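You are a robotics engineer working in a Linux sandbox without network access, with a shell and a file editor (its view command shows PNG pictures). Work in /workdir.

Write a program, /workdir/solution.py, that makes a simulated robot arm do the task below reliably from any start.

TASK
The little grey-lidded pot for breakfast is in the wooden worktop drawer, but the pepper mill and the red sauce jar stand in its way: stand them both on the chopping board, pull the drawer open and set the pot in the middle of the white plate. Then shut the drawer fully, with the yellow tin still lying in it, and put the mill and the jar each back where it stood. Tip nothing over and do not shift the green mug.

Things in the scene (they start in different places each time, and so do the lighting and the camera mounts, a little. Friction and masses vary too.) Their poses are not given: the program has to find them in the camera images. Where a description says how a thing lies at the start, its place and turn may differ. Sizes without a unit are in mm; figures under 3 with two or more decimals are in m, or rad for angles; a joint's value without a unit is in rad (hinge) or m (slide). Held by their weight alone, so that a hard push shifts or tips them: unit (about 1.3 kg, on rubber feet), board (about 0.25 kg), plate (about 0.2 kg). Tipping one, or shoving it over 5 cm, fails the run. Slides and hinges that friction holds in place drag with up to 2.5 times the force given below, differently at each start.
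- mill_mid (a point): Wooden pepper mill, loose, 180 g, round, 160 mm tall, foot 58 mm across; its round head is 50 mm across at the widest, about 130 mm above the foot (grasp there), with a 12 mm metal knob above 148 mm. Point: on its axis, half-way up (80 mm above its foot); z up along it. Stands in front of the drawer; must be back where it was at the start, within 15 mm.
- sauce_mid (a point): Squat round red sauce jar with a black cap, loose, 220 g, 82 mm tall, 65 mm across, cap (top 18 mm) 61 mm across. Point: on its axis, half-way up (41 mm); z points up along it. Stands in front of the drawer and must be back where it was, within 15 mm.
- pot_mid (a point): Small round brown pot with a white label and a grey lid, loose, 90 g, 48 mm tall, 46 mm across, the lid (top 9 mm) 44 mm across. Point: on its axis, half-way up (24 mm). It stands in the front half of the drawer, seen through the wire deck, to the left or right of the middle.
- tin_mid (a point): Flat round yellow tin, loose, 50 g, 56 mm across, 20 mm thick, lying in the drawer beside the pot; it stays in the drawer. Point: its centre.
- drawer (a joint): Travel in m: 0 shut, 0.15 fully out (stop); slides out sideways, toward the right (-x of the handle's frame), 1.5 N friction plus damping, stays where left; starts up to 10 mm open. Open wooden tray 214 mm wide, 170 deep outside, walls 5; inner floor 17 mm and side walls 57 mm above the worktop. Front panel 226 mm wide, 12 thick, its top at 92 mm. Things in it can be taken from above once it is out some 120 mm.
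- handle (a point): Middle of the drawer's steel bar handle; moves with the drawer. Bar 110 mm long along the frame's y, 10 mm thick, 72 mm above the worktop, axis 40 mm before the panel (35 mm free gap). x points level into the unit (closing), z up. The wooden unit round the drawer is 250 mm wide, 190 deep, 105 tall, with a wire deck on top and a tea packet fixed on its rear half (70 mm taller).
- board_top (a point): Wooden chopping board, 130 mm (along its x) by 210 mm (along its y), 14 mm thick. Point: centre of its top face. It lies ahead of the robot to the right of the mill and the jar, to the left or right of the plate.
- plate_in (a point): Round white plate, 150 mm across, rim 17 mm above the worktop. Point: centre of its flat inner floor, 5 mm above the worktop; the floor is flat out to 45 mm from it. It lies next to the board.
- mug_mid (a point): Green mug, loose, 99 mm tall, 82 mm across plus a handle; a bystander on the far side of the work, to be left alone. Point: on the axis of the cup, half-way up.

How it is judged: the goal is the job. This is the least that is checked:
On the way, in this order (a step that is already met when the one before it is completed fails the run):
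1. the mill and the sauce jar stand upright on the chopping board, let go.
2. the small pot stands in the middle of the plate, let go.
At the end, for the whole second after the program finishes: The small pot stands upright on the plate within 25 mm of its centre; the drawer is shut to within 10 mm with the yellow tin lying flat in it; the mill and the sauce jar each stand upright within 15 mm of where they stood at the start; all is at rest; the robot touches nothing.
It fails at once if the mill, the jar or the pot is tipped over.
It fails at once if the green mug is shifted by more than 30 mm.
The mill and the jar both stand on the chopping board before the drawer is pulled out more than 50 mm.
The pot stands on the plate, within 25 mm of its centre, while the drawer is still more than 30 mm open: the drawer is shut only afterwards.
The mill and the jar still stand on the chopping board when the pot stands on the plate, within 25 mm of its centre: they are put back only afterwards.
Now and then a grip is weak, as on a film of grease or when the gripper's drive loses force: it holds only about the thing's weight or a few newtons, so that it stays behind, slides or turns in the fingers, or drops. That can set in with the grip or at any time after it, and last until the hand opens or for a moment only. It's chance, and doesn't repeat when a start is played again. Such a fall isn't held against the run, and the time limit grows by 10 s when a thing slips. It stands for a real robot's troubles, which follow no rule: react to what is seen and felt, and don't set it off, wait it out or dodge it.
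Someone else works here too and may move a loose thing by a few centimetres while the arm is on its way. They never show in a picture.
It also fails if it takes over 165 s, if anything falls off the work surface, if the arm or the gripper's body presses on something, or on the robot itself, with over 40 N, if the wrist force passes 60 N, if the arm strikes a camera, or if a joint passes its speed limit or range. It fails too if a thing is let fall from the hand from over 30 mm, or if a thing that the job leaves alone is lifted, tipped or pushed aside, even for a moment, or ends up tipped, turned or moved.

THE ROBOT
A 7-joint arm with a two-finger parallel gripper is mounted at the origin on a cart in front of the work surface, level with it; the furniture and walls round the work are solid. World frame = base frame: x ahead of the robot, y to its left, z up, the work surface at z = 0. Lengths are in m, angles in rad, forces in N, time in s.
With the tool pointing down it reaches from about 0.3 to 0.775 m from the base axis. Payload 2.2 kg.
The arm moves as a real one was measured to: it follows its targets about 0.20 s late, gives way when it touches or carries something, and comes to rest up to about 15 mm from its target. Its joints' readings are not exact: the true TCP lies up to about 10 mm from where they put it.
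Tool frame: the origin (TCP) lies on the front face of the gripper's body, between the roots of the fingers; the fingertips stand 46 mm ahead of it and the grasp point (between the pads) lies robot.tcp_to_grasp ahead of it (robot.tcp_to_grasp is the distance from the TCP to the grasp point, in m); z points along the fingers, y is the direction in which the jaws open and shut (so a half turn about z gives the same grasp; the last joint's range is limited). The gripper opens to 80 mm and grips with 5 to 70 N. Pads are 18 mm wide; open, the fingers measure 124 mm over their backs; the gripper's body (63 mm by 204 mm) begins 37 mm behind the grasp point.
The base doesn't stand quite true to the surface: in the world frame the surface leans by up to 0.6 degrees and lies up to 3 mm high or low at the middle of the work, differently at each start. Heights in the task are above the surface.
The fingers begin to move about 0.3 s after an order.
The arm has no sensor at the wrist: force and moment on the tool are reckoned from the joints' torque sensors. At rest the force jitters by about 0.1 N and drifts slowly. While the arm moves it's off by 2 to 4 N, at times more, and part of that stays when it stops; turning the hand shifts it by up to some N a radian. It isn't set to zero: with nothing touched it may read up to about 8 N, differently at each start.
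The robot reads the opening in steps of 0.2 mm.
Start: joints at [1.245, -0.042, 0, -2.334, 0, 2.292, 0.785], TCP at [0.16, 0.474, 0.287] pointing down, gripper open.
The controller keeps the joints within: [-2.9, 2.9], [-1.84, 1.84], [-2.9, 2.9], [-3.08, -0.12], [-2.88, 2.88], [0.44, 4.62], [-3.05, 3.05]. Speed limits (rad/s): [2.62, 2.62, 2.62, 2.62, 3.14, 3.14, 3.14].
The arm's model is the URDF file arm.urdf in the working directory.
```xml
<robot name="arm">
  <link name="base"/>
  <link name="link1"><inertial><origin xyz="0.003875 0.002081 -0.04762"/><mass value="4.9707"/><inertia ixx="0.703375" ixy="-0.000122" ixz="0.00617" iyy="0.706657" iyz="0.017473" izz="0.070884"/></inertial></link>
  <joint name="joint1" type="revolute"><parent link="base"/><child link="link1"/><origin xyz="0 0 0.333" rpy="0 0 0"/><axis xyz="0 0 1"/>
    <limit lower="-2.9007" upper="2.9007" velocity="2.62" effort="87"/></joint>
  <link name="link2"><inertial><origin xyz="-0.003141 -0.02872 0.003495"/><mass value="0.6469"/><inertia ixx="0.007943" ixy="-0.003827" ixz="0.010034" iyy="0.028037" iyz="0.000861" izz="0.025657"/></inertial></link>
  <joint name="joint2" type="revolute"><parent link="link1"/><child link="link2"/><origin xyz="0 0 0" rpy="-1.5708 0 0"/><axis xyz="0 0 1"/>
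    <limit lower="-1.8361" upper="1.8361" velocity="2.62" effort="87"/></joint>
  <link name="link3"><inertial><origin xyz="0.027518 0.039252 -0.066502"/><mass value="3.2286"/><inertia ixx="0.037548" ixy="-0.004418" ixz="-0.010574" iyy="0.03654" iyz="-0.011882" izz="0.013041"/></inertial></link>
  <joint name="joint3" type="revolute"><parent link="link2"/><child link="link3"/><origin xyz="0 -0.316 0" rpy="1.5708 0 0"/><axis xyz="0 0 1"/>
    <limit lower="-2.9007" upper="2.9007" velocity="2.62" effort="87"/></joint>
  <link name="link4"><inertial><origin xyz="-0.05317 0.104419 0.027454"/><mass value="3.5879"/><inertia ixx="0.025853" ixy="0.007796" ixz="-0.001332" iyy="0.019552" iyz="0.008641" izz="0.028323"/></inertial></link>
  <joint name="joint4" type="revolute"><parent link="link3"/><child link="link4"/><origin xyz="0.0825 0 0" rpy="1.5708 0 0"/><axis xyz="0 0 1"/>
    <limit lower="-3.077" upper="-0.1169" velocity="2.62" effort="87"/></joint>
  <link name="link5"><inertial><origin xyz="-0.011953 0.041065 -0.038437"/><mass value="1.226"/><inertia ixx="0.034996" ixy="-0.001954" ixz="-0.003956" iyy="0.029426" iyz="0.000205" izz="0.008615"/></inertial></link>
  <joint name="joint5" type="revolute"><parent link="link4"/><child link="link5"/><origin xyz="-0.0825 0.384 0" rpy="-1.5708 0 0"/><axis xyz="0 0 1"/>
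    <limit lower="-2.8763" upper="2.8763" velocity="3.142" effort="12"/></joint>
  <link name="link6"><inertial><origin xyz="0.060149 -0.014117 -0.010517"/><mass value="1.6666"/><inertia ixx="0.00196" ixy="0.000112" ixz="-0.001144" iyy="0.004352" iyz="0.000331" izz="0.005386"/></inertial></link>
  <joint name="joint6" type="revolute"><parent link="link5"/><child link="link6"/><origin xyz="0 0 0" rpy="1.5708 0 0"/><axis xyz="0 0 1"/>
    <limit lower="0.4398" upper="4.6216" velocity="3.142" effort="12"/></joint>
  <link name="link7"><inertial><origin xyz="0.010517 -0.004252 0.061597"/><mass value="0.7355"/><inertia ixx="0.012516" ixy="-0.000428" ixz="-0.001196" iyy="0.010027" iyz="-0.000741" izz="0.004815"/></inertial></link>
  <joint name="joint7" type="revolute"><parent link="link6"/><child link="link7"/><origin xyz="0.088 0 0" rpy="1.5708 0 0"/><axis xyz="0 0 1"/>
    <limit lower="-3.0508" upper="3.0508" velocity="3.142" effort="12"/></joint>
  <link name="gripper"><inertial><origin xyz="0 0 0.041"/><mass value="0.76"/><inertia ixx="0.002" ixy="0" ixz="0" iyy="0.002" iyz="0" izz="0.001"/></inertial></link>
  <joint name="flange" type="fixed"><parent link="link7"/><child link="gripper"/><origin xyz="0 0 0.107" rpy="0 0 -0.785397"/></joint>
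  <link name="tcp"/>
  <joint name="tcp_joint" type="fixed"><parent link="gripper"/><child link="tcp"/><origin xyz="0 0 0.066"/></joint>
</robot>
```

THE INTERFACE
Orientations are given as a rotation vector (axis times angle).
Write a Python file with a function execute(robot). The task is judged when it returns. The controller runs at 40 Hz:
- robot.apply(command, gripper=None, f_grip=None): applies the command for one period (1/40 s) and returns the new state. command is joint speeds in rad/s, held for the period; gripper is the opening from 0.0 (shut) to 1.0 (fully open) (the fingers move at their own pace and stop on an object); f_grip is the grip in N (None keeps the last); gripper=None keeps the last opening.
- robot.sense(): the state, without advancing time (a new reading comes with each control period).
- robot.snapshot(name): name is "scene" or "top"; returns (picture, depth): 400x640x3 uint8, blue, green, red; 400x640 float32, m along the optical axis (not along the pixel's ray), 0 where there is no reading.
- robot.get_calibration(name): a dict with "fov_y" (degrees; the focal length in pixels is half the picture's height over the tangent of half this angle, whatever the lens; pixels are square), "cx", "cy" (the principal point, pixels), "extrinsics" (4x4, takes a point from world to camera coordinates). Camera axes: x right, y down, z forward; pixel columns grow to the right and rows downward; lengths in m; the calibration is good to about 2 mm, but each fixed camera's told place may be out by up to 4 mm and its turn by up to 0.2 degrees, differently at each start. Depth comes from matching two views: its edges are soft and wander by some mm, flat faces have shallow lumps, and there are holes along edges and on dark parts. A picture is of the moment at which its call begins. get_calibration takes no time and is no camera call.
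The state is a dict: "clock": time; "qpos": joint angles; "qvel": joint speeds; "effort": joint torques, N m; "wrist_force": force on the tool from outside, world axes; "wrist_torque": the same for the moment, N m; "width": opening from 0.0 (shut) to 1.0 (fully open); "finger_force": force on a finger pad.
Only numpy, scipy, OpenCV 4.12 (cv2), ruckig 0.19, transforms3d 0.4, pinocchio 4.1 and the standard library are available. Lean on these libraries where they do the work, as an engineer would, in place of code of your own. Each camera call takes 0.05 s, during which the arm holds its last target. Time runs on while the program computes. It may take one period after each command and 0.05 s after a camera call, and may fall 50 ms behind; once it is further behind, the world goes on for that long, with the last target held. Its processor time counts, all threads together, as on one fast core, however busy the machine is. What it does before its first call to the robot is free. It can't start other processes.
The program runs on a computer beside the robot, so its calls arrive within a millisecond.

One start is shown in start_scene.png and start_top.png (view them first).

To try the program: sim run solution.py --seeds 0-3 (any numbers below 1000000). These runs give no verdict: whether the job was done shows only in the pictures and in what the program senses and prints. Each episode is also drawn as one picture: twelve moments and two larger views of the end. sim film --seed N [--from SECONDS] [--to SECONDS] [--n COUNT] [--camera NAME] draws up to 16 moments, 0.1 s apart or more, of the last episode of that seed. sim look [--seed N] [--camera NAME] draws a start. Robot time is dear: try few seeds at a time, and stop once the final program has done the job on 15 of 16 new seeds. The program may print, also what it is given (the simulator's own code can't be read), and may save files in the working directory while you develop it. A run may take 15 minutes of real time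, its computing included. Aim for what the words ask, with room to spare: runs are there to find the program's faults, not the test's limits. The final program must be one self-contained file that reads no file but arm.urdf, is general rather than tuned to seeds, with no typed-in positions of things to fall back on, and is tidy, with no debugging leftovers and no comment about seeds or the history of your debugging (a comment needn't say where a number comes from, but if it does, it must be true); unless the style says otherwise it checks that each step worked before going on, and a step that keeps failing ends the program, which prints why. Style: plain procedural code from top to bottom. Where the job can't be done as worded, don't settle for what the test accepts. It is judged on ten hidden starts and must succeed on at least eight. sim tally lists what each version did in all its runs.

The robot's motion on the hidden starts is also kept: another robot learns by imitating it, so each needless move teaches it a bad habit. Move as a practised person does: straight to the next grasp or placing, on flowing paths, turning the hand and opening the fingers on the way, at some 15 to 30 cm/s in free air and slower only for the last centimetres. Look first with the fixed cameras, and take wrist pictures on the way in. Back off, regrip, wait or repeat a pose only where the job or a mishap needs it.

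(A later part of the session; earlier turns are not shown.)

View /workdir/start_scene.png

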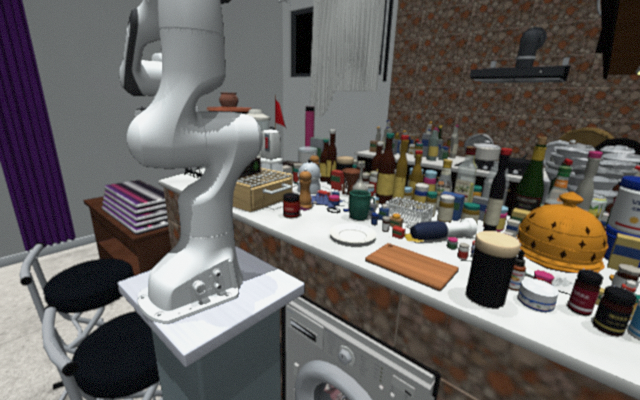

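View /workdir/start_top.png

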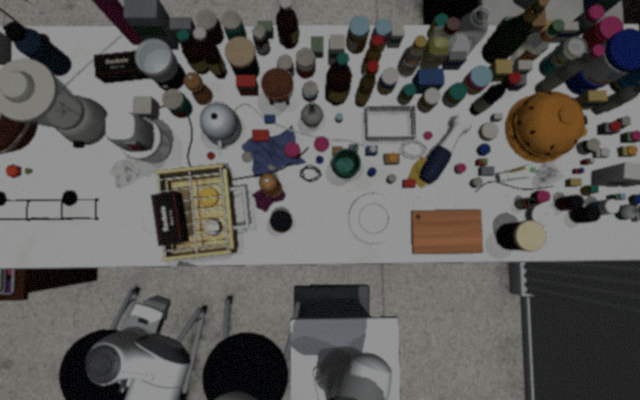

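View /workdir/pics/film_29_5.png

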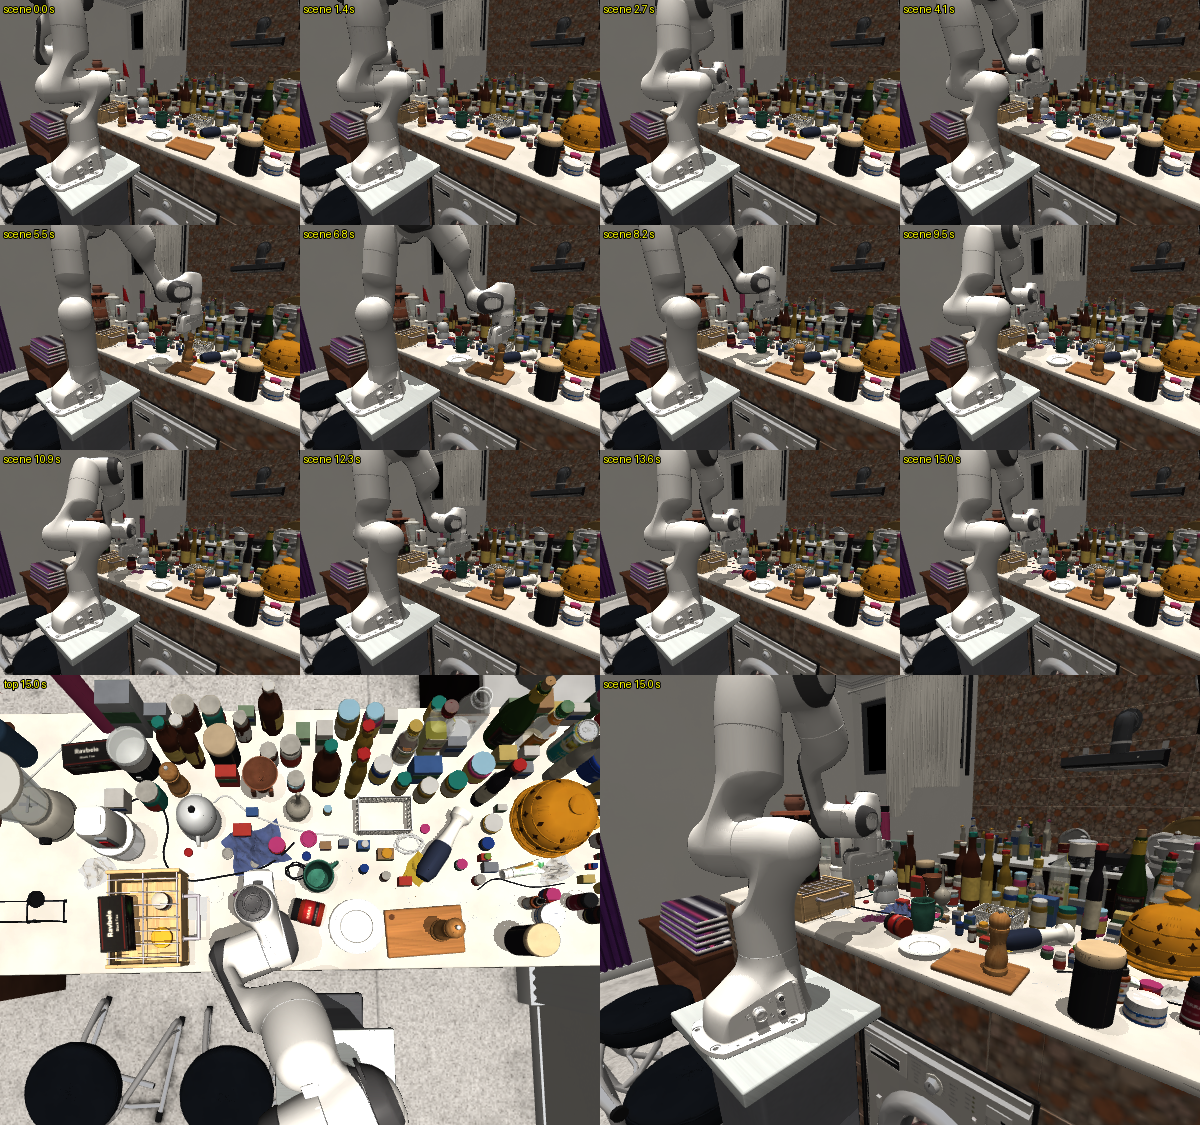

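```bash
cd /workdir && python3 - <<'E'
import ast,re,collections
s=open('solution.py').read();t=ast.parse(s)
names=[n.name for n in t.body if isinstance(n,(ast.FunctionDef,ast.ClassDef))]+[x.id for n in t.body if isinstance(n,ast.Assign) for tg in n.targets for x in ast.walk(tg) if isinstance(x,ast.Name)]
print('unused',[n for n in names if len(re.findall(r'\b%s\b'%n,s))<2])
print('long',[(i+1,len(l)) for i,l in enumerate(s.splitlines()) if len(l)>112], len(s.splitlines()))
print(re.findall(r'(?i)seed|debug|todo',s))
E
sim run solution.py --seeds 100-103
```

```text
unused ['execute']
long [(292, 115), (345, 114), (856, 114)] 1010
[]
seed 100: ran (44.16 s, 0.38 s of it while the program computed)
  peaks (forces smoothed over 0.04 s; joint_speed as a share of its limit): {'wrist_N': 5.73, 'joint_speed': 0.25}
  printed:
    Done: drawer 1 mm out; pot 4 mm from its spot, jar 2 mm from its spot, mill 3 mm from its spot
seed 101: ran (39.28 s, 0.46 s of it while the program computed)
  peaks (forces smoothed over 0.04 s; joint_speed as a share of its limit): {'wrist_N': 6.91, 'joint_speed': 0.26}
  printed:
    Done: drawer 1 mm out; pot 2 mm from its spot, jar 1 mm from its spot, mill 3 mm from its spot
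seed 102: ran (36.24 s, 0.42 s of it while the program computed)
  peaks (forces smoothed over 0.04 s; joint_speed as a share of its limit): {'wrist_N': 6.24, 'joint_speed': 0.28}; upsets: ['board was moved 26 mm at 2.6 s']
  printed:
    Done: drawer 0 mm out; pot 2 mm from its spot, jar 1 mm from its spot, mill 1 mm from its spot
seed 103: ran (37.69 s, 0.49 s of it while the program computed)
  peaks (forces smoothed over 0.04 s; joint_speed as a share of its limit): {'wrist_N': 6.95, 'joint_speed': 0.26}; upsets: ['board was moved 18 mm at 2.8 s']
  printed:
    Done: drawer 0 mm out; pot 2 mm from its spot, jar 1 mm from its spot, mill 3 mm from its spot
seed 100 drawn, picture: /workdir/pics/film_33_100.png
seed 101 drawn, picture: /workdir/pics/film_33_101.png
seed 102 drawn, picture: /workdir/pics/film_33_102.png
seed 103 drawn, picture: /workdir/pics/film_33_103.png
4 run
```

View /workdir/pics/film_33_102.png

```bash
cd /workdir && sim run solution.py --seeds 104-107; sim tally | tail -2
```

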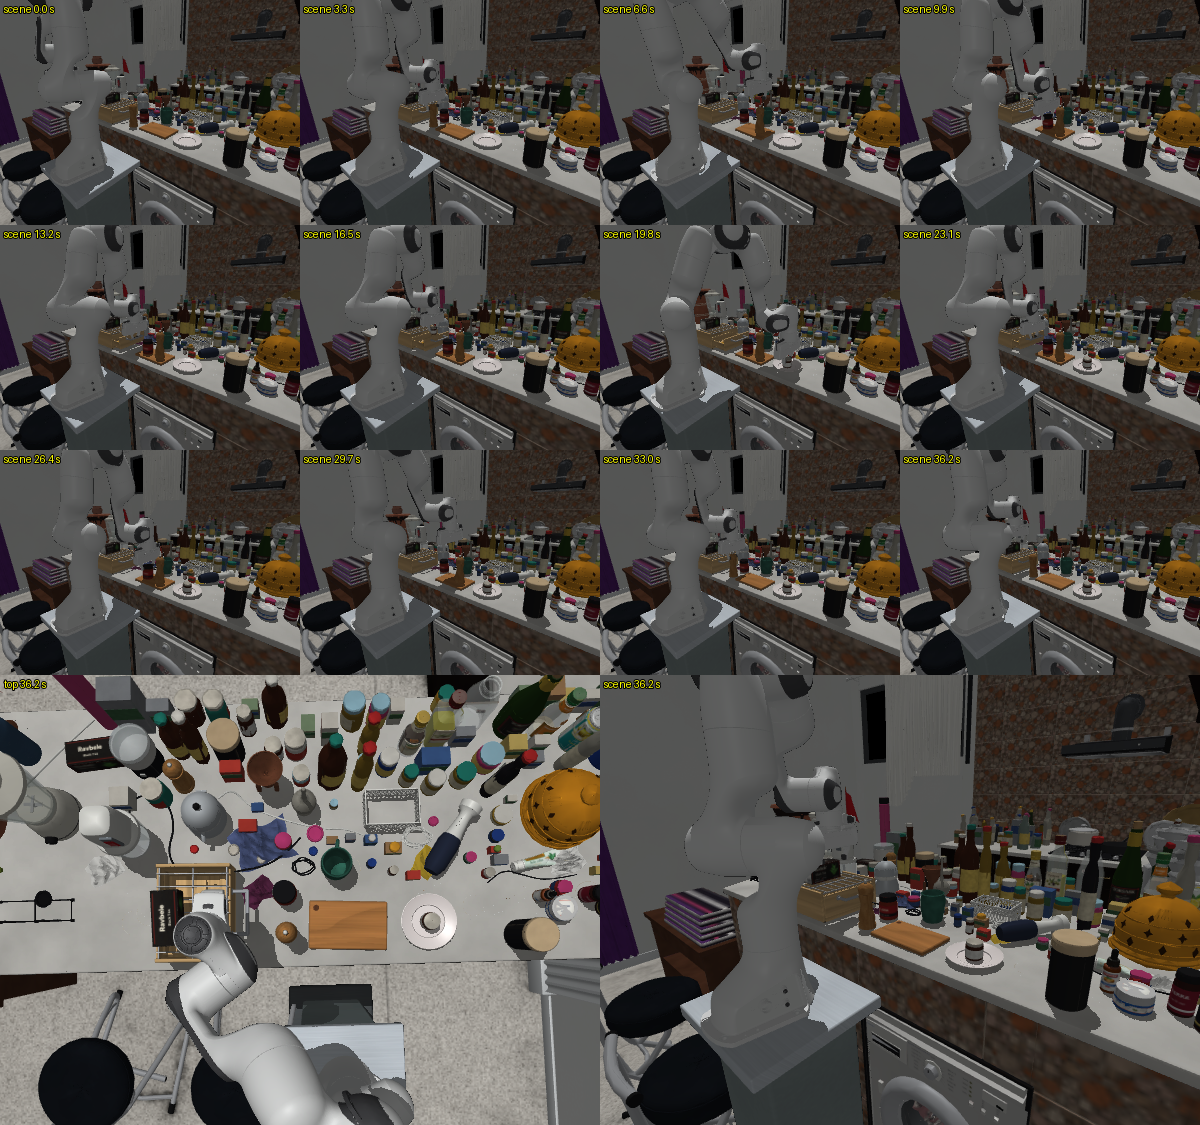

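```text
seed 104: ran (40.99 s, 0.29 s of it while the program computed)
  peaks (forces smoothed over 0.04 s; joint_speed as a share of its limit): {'wrist_N': 5.76, 'joint_speed': 0.27}
  printed:
    Done: drawer 0 mm out; pot 6 mm from its spot, jar 2 mm from its spot, mill 1 mm from its spot
seed 105: ran (48.53 s, 0.47 s of it while the program computed)
  peaks (forces smoothed over 0.04 s; joint_speed as a share of its limit): {'wrist_N': 7.21, 'joint_speed': 0.27}; upsets: ['board was moved 29 mm at 5.7 s']
  printed:
    Done: drawer 0 mm out; pot 2 mm from its spot, jar 4 mm from its spot, mill 1 mm from its spot
seed 106: ran (36.38 s, 0.43 s of it while the program computed)
  peaks (forces smoothed over 0.04 s; joint_speed as a share of its limit): {'wrist_N': 6.66, 'joint_speed': 0.28}
  printed:
    Done: drawer 0 mm out; pot 1 mm from its spot, jar 1 mm from its spot, mill 3 mm from its spot
seed 107: ran (38.05 s, 0.35 s of it while the program computed)
  peaks (forces smoothed over 0.04 s; joint_speed as a share of its limit): {'wrist_N': 7.55, 'joint_speed': 0.29}
  printed:
    Done: drawer 0 mm out; pot 2 mm from its spot, jar 2 mm from its spot, mill 1 mm from its spot
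seed 104 drawn, picture: /workdir/pics/film_37_104.png
seed 105 drawn, picture: /workdir/pics/film_37_105.png
seed 106 drawn, picture: /workdir/pics/film_37_106.png
seed 107 drawn, picture: /workdir/pics/film_37_107.png
4 run
version 9, fault.py: 2 runs, on seeds 5,9; peak wrist force 7 N, highest fall 35 mm, largest shift of a thing to be left alone 546 mm
version 10, solution.py as it stands: 8 runs, on seeds 100-107; peak wrist force 8 N, highest fall 0 mm, largest shift of a thing to be left alone 4 mm
```

View /workdir/pics/film_37_105.png

```bash
cd /workdir && sim film --seed 105 --from 4.5 --to 19.5 --n 16 --camera top; sim run solution.py --seeds 108-111
```

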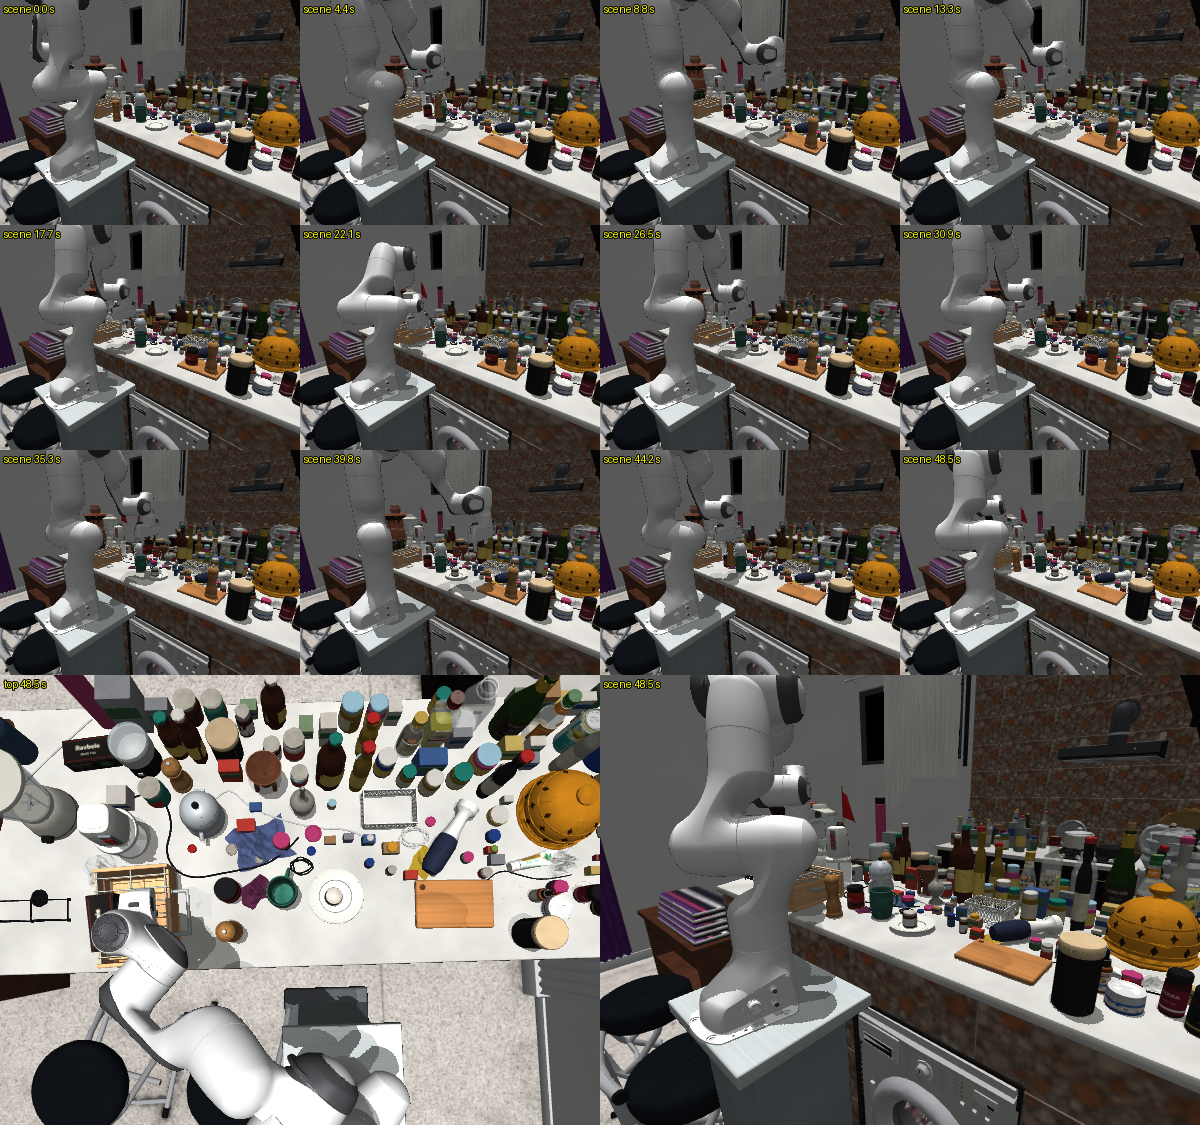

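```text
picture: /workdir/pics/part_4_105.png
seed 108: ran (43.76 s, 0.38 s of it while the program computed)
  peaks (forces smoothed over 0.04 s; joint_speed as a share of its limit): {'wrist_N': 6.19, 'joint_speed': 0.27}; upsets: ['board was moved 27 mm at 4.3 s']
  printed:
    Done: drawer 0 mm out; pot 3 mm from its spot, jar 4 mm from its spot, mill 4 mm from its spot
seed 109: ran (38.69 s, 0.42 s of it while the program computed)
  peaks (forces smoothed over 0.04 s; joint_speed as a share of its limit): {'wrist_N': 6.48, 'joint_speed': 0.29}
  printed:
    Done: drawer 0 mm out; pot 1 mm from its spot, jar 2 mm from its spot, mill 1 mm from its spot
seed 110: ran (44.39 s, 0.42 s of it while the program computed)
  peaks (forces smoothed over 0.04 s; joint_speed as a share of its limit): {'wrist_N': 10.55, 'joint_speed': 0.27}
  printed:
    Done: drawer 0 mm out; pot 8 mm from its spot, jar 2 mm from its spot, mill 2 mm from its spot
seed 111: ran (44.11 s, 0.66 s of it while the program computed)
  peaks (forces smoothed over 0.04 s; joint_speed as a share of its limit): {'wrist_N': 6.45, 'joint_speed': 0.27}
  printed:
    the grip on the pot is failing
    Done: drawer 0 mm out; pot 3 mm from its spot, jar 1 mm from its spot, mill 1 mm from its spot
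seed 108 drawn, picture: /workdir/pics/film_41_108.png
seed 109 drawn, picture: /workdir/pics/film_41_109.png
seed 110 drawn, picture: /workdir/pics/film_41_110.png
seed 111 drawn, picture: /workdir/pics/film_41_111.png
4 run
```

View /workdir/pics/film_41_110.png

View /workdir/pics/film_41_111.png

```bash
cd /workdir && sim run solution.py --seeds 112-115; sim tally | tail -1
```

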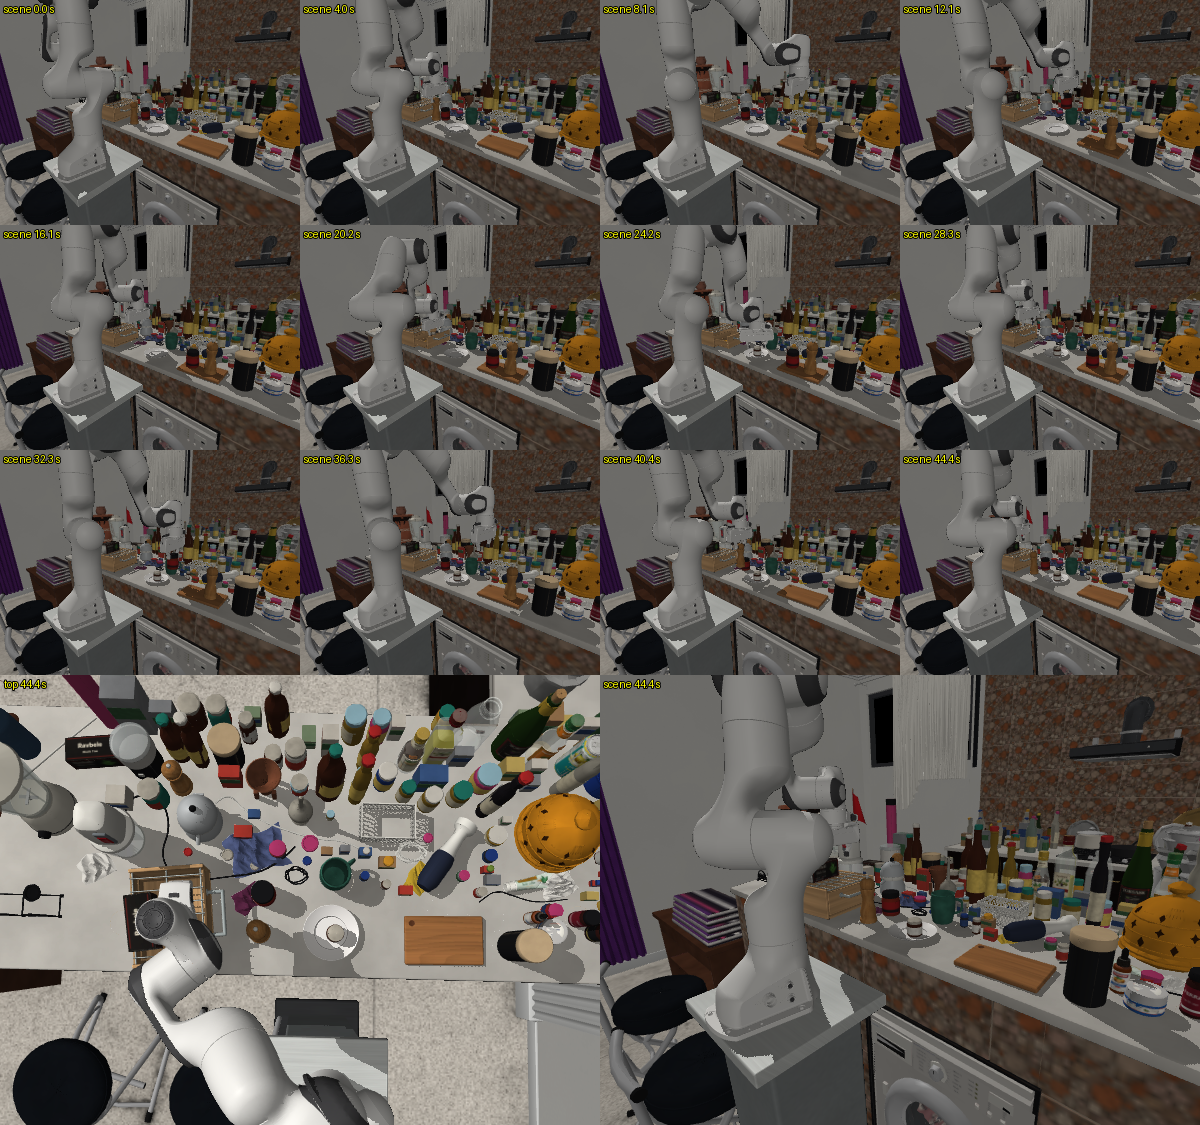

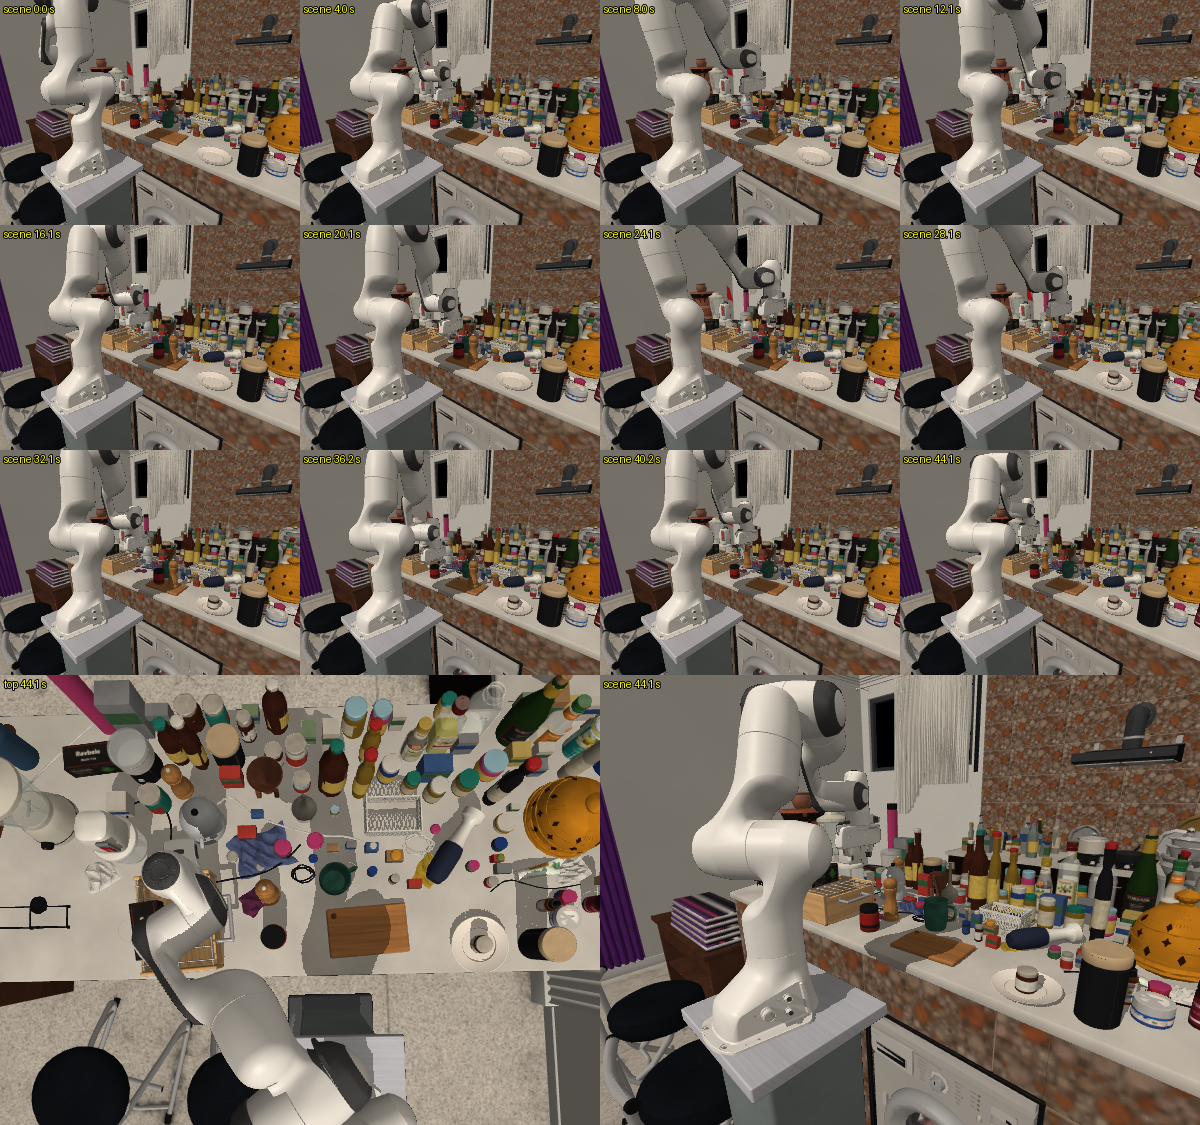

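```text
seed 112: ran (43.0 s, 0.53 s of it while the program computed)
  peaks (forces smoothed over 0.04 s; joint_speed as a share of its limit): {'wrist_N': 6.59, 'joint_speed': 0.27}
  printed:
    Done: drawer 0 mm out; pot 4 mm from its spot, jar 4 mm from its spot, mill 6 mm from its spot
seed 113: ran (42.15 s, 0.6 s of it while the program computed)
  peaks (forces smoothed over 0.04 s; joint_speed as a share of its limit): {'wrist_N': 7.53, 'joint_speed': 0.41}
  printed:
    Done: drawer 0 mm out; pot 2 mm from its spot, jar 5 mm from its spot, mill 1 mm from its spot
seed 114: ran (39.81 s, 0.53 s of it while the program computed)
  peaks (forces smoothed over 0.04 s; joint_speed as a share of its limit): {'wrist_N': 7.53, 'joint_speed': 0.26}
  printed:
    Done: drawer 1 mm out; pot 3 mm from its spot, jar 2 mm from its spot, mill 1 mm from its spot
seed 115: ran (48.85 s, 0.75 s of it while the program computed)
  peaks (forces smoothed over 0.04 s; joint_speed as a share of its limit): {'wrist_N': 8.26, 'joint_speed': 0.27}
  printed:
    Done: drawer 0 mm out; pot 2 mm from its spot, jar 3 mm from its spot, mill 2 mm from its spot
seed 112 drawn, picture: /workdir/pics/film_45_112.png
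seed 113 drawn, picture: /workdir/pics/film_45_113.png
seed 114 drawn, picture: /workdir/pics/film_45_114.png
seed 115 drawn, picture: /workdir/pics/film_45_115.png
4 run
version 10, solution.py as it stands: 16 runs, on seeds 100-115; peak wrist force 11 N, highest fall 5 mm, largest shift of a thing to be left alone 5 mm
```

```bash
cd /workdir && python3 - <<'E'
import cv2,glob,numpy as np
rows=[]
for s in (100,101,103,104,106,107,108,109,112,113,114,115):
    im=cv2.imread(glob.glob('pics/film_*_%d.png'%s)[0])
    mid=cv2.resize(im[225+75:225+165,600+90:600+260],(283,150))
    top=cv2.resize(im[840:990,80:560],(480,150)); sc=cv2.resize(im[865:1010,790:1080],(300,150))
    r=np.hstack([mid,top,sc]);cv2.putText(r,str(s),(4,20),0,.7,(0,255,255),2);rows.append(r)
cv2.imwrite('pics/ends.png',np.hstack([np.vstack(rows[:6]),np.vstack(rows[6:])]))
E
sim film --seed 113 --from 1 --to 41 --n 16 --camera top
```

View /workdir/pics/ends.png

```text
picture: /workdir/pics/part_5_113.png
```

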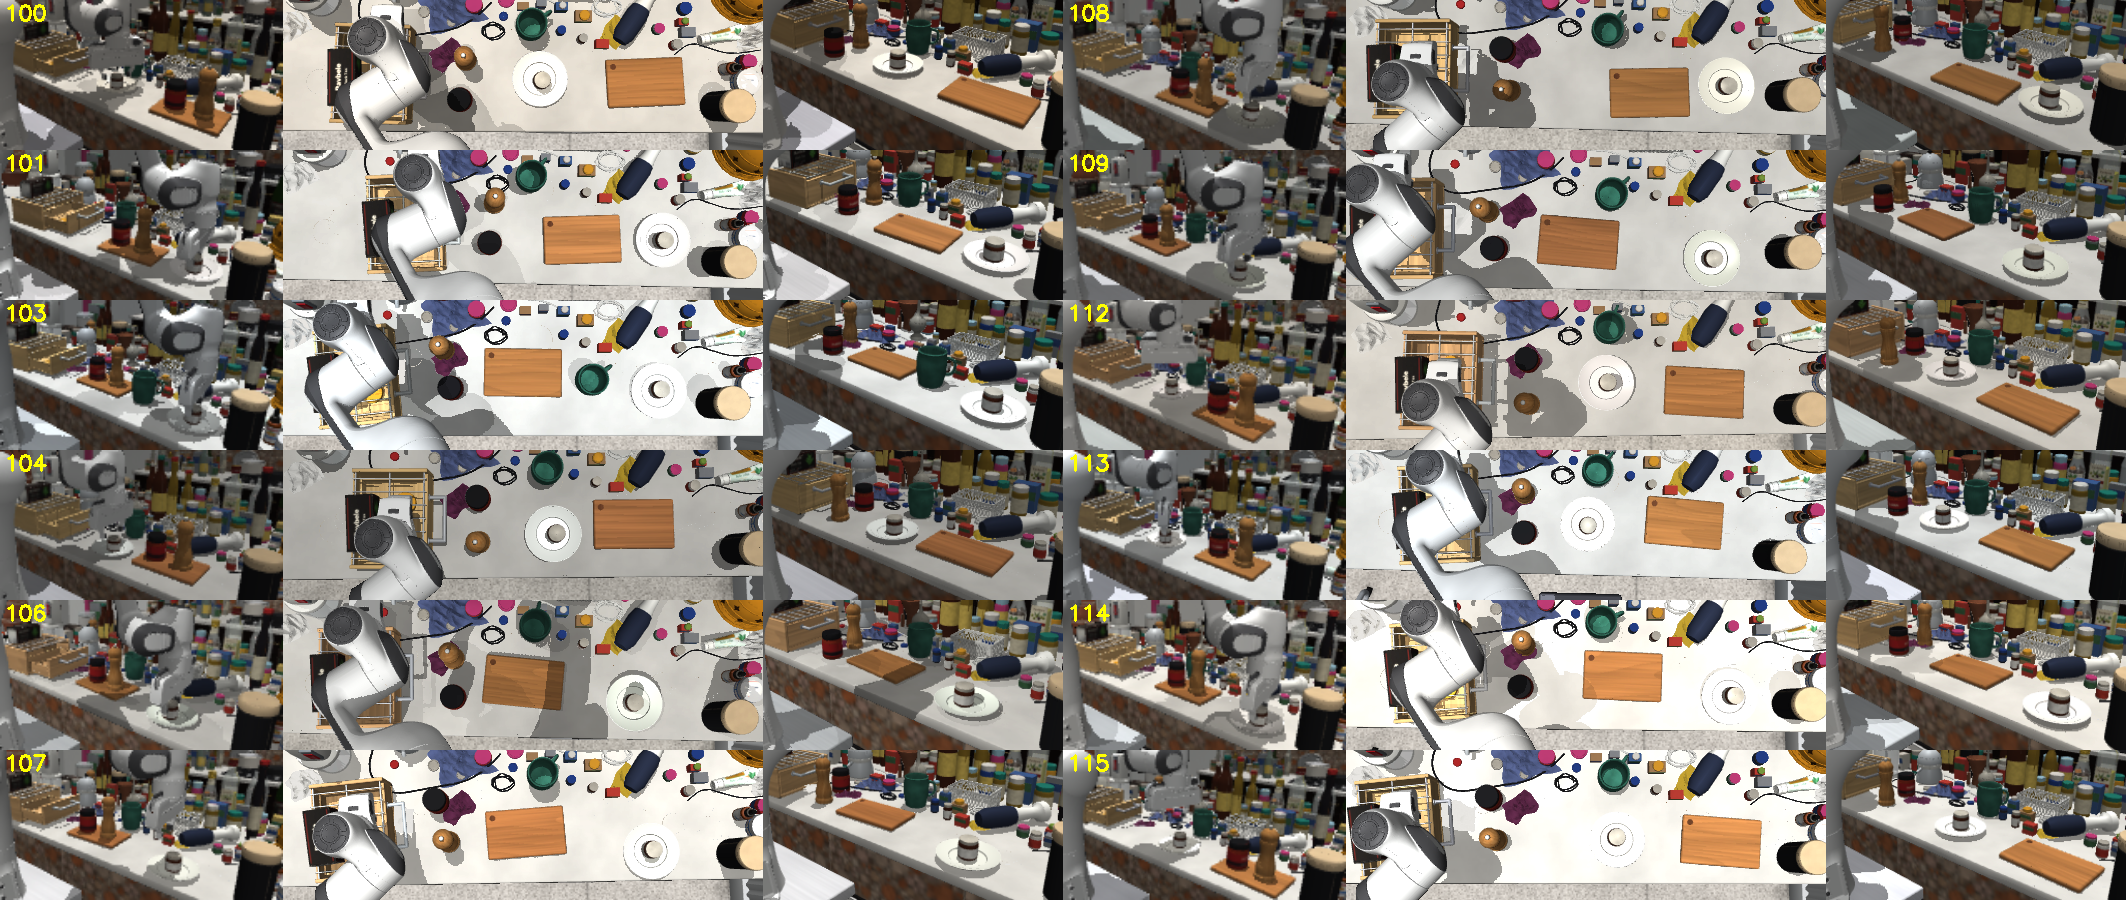

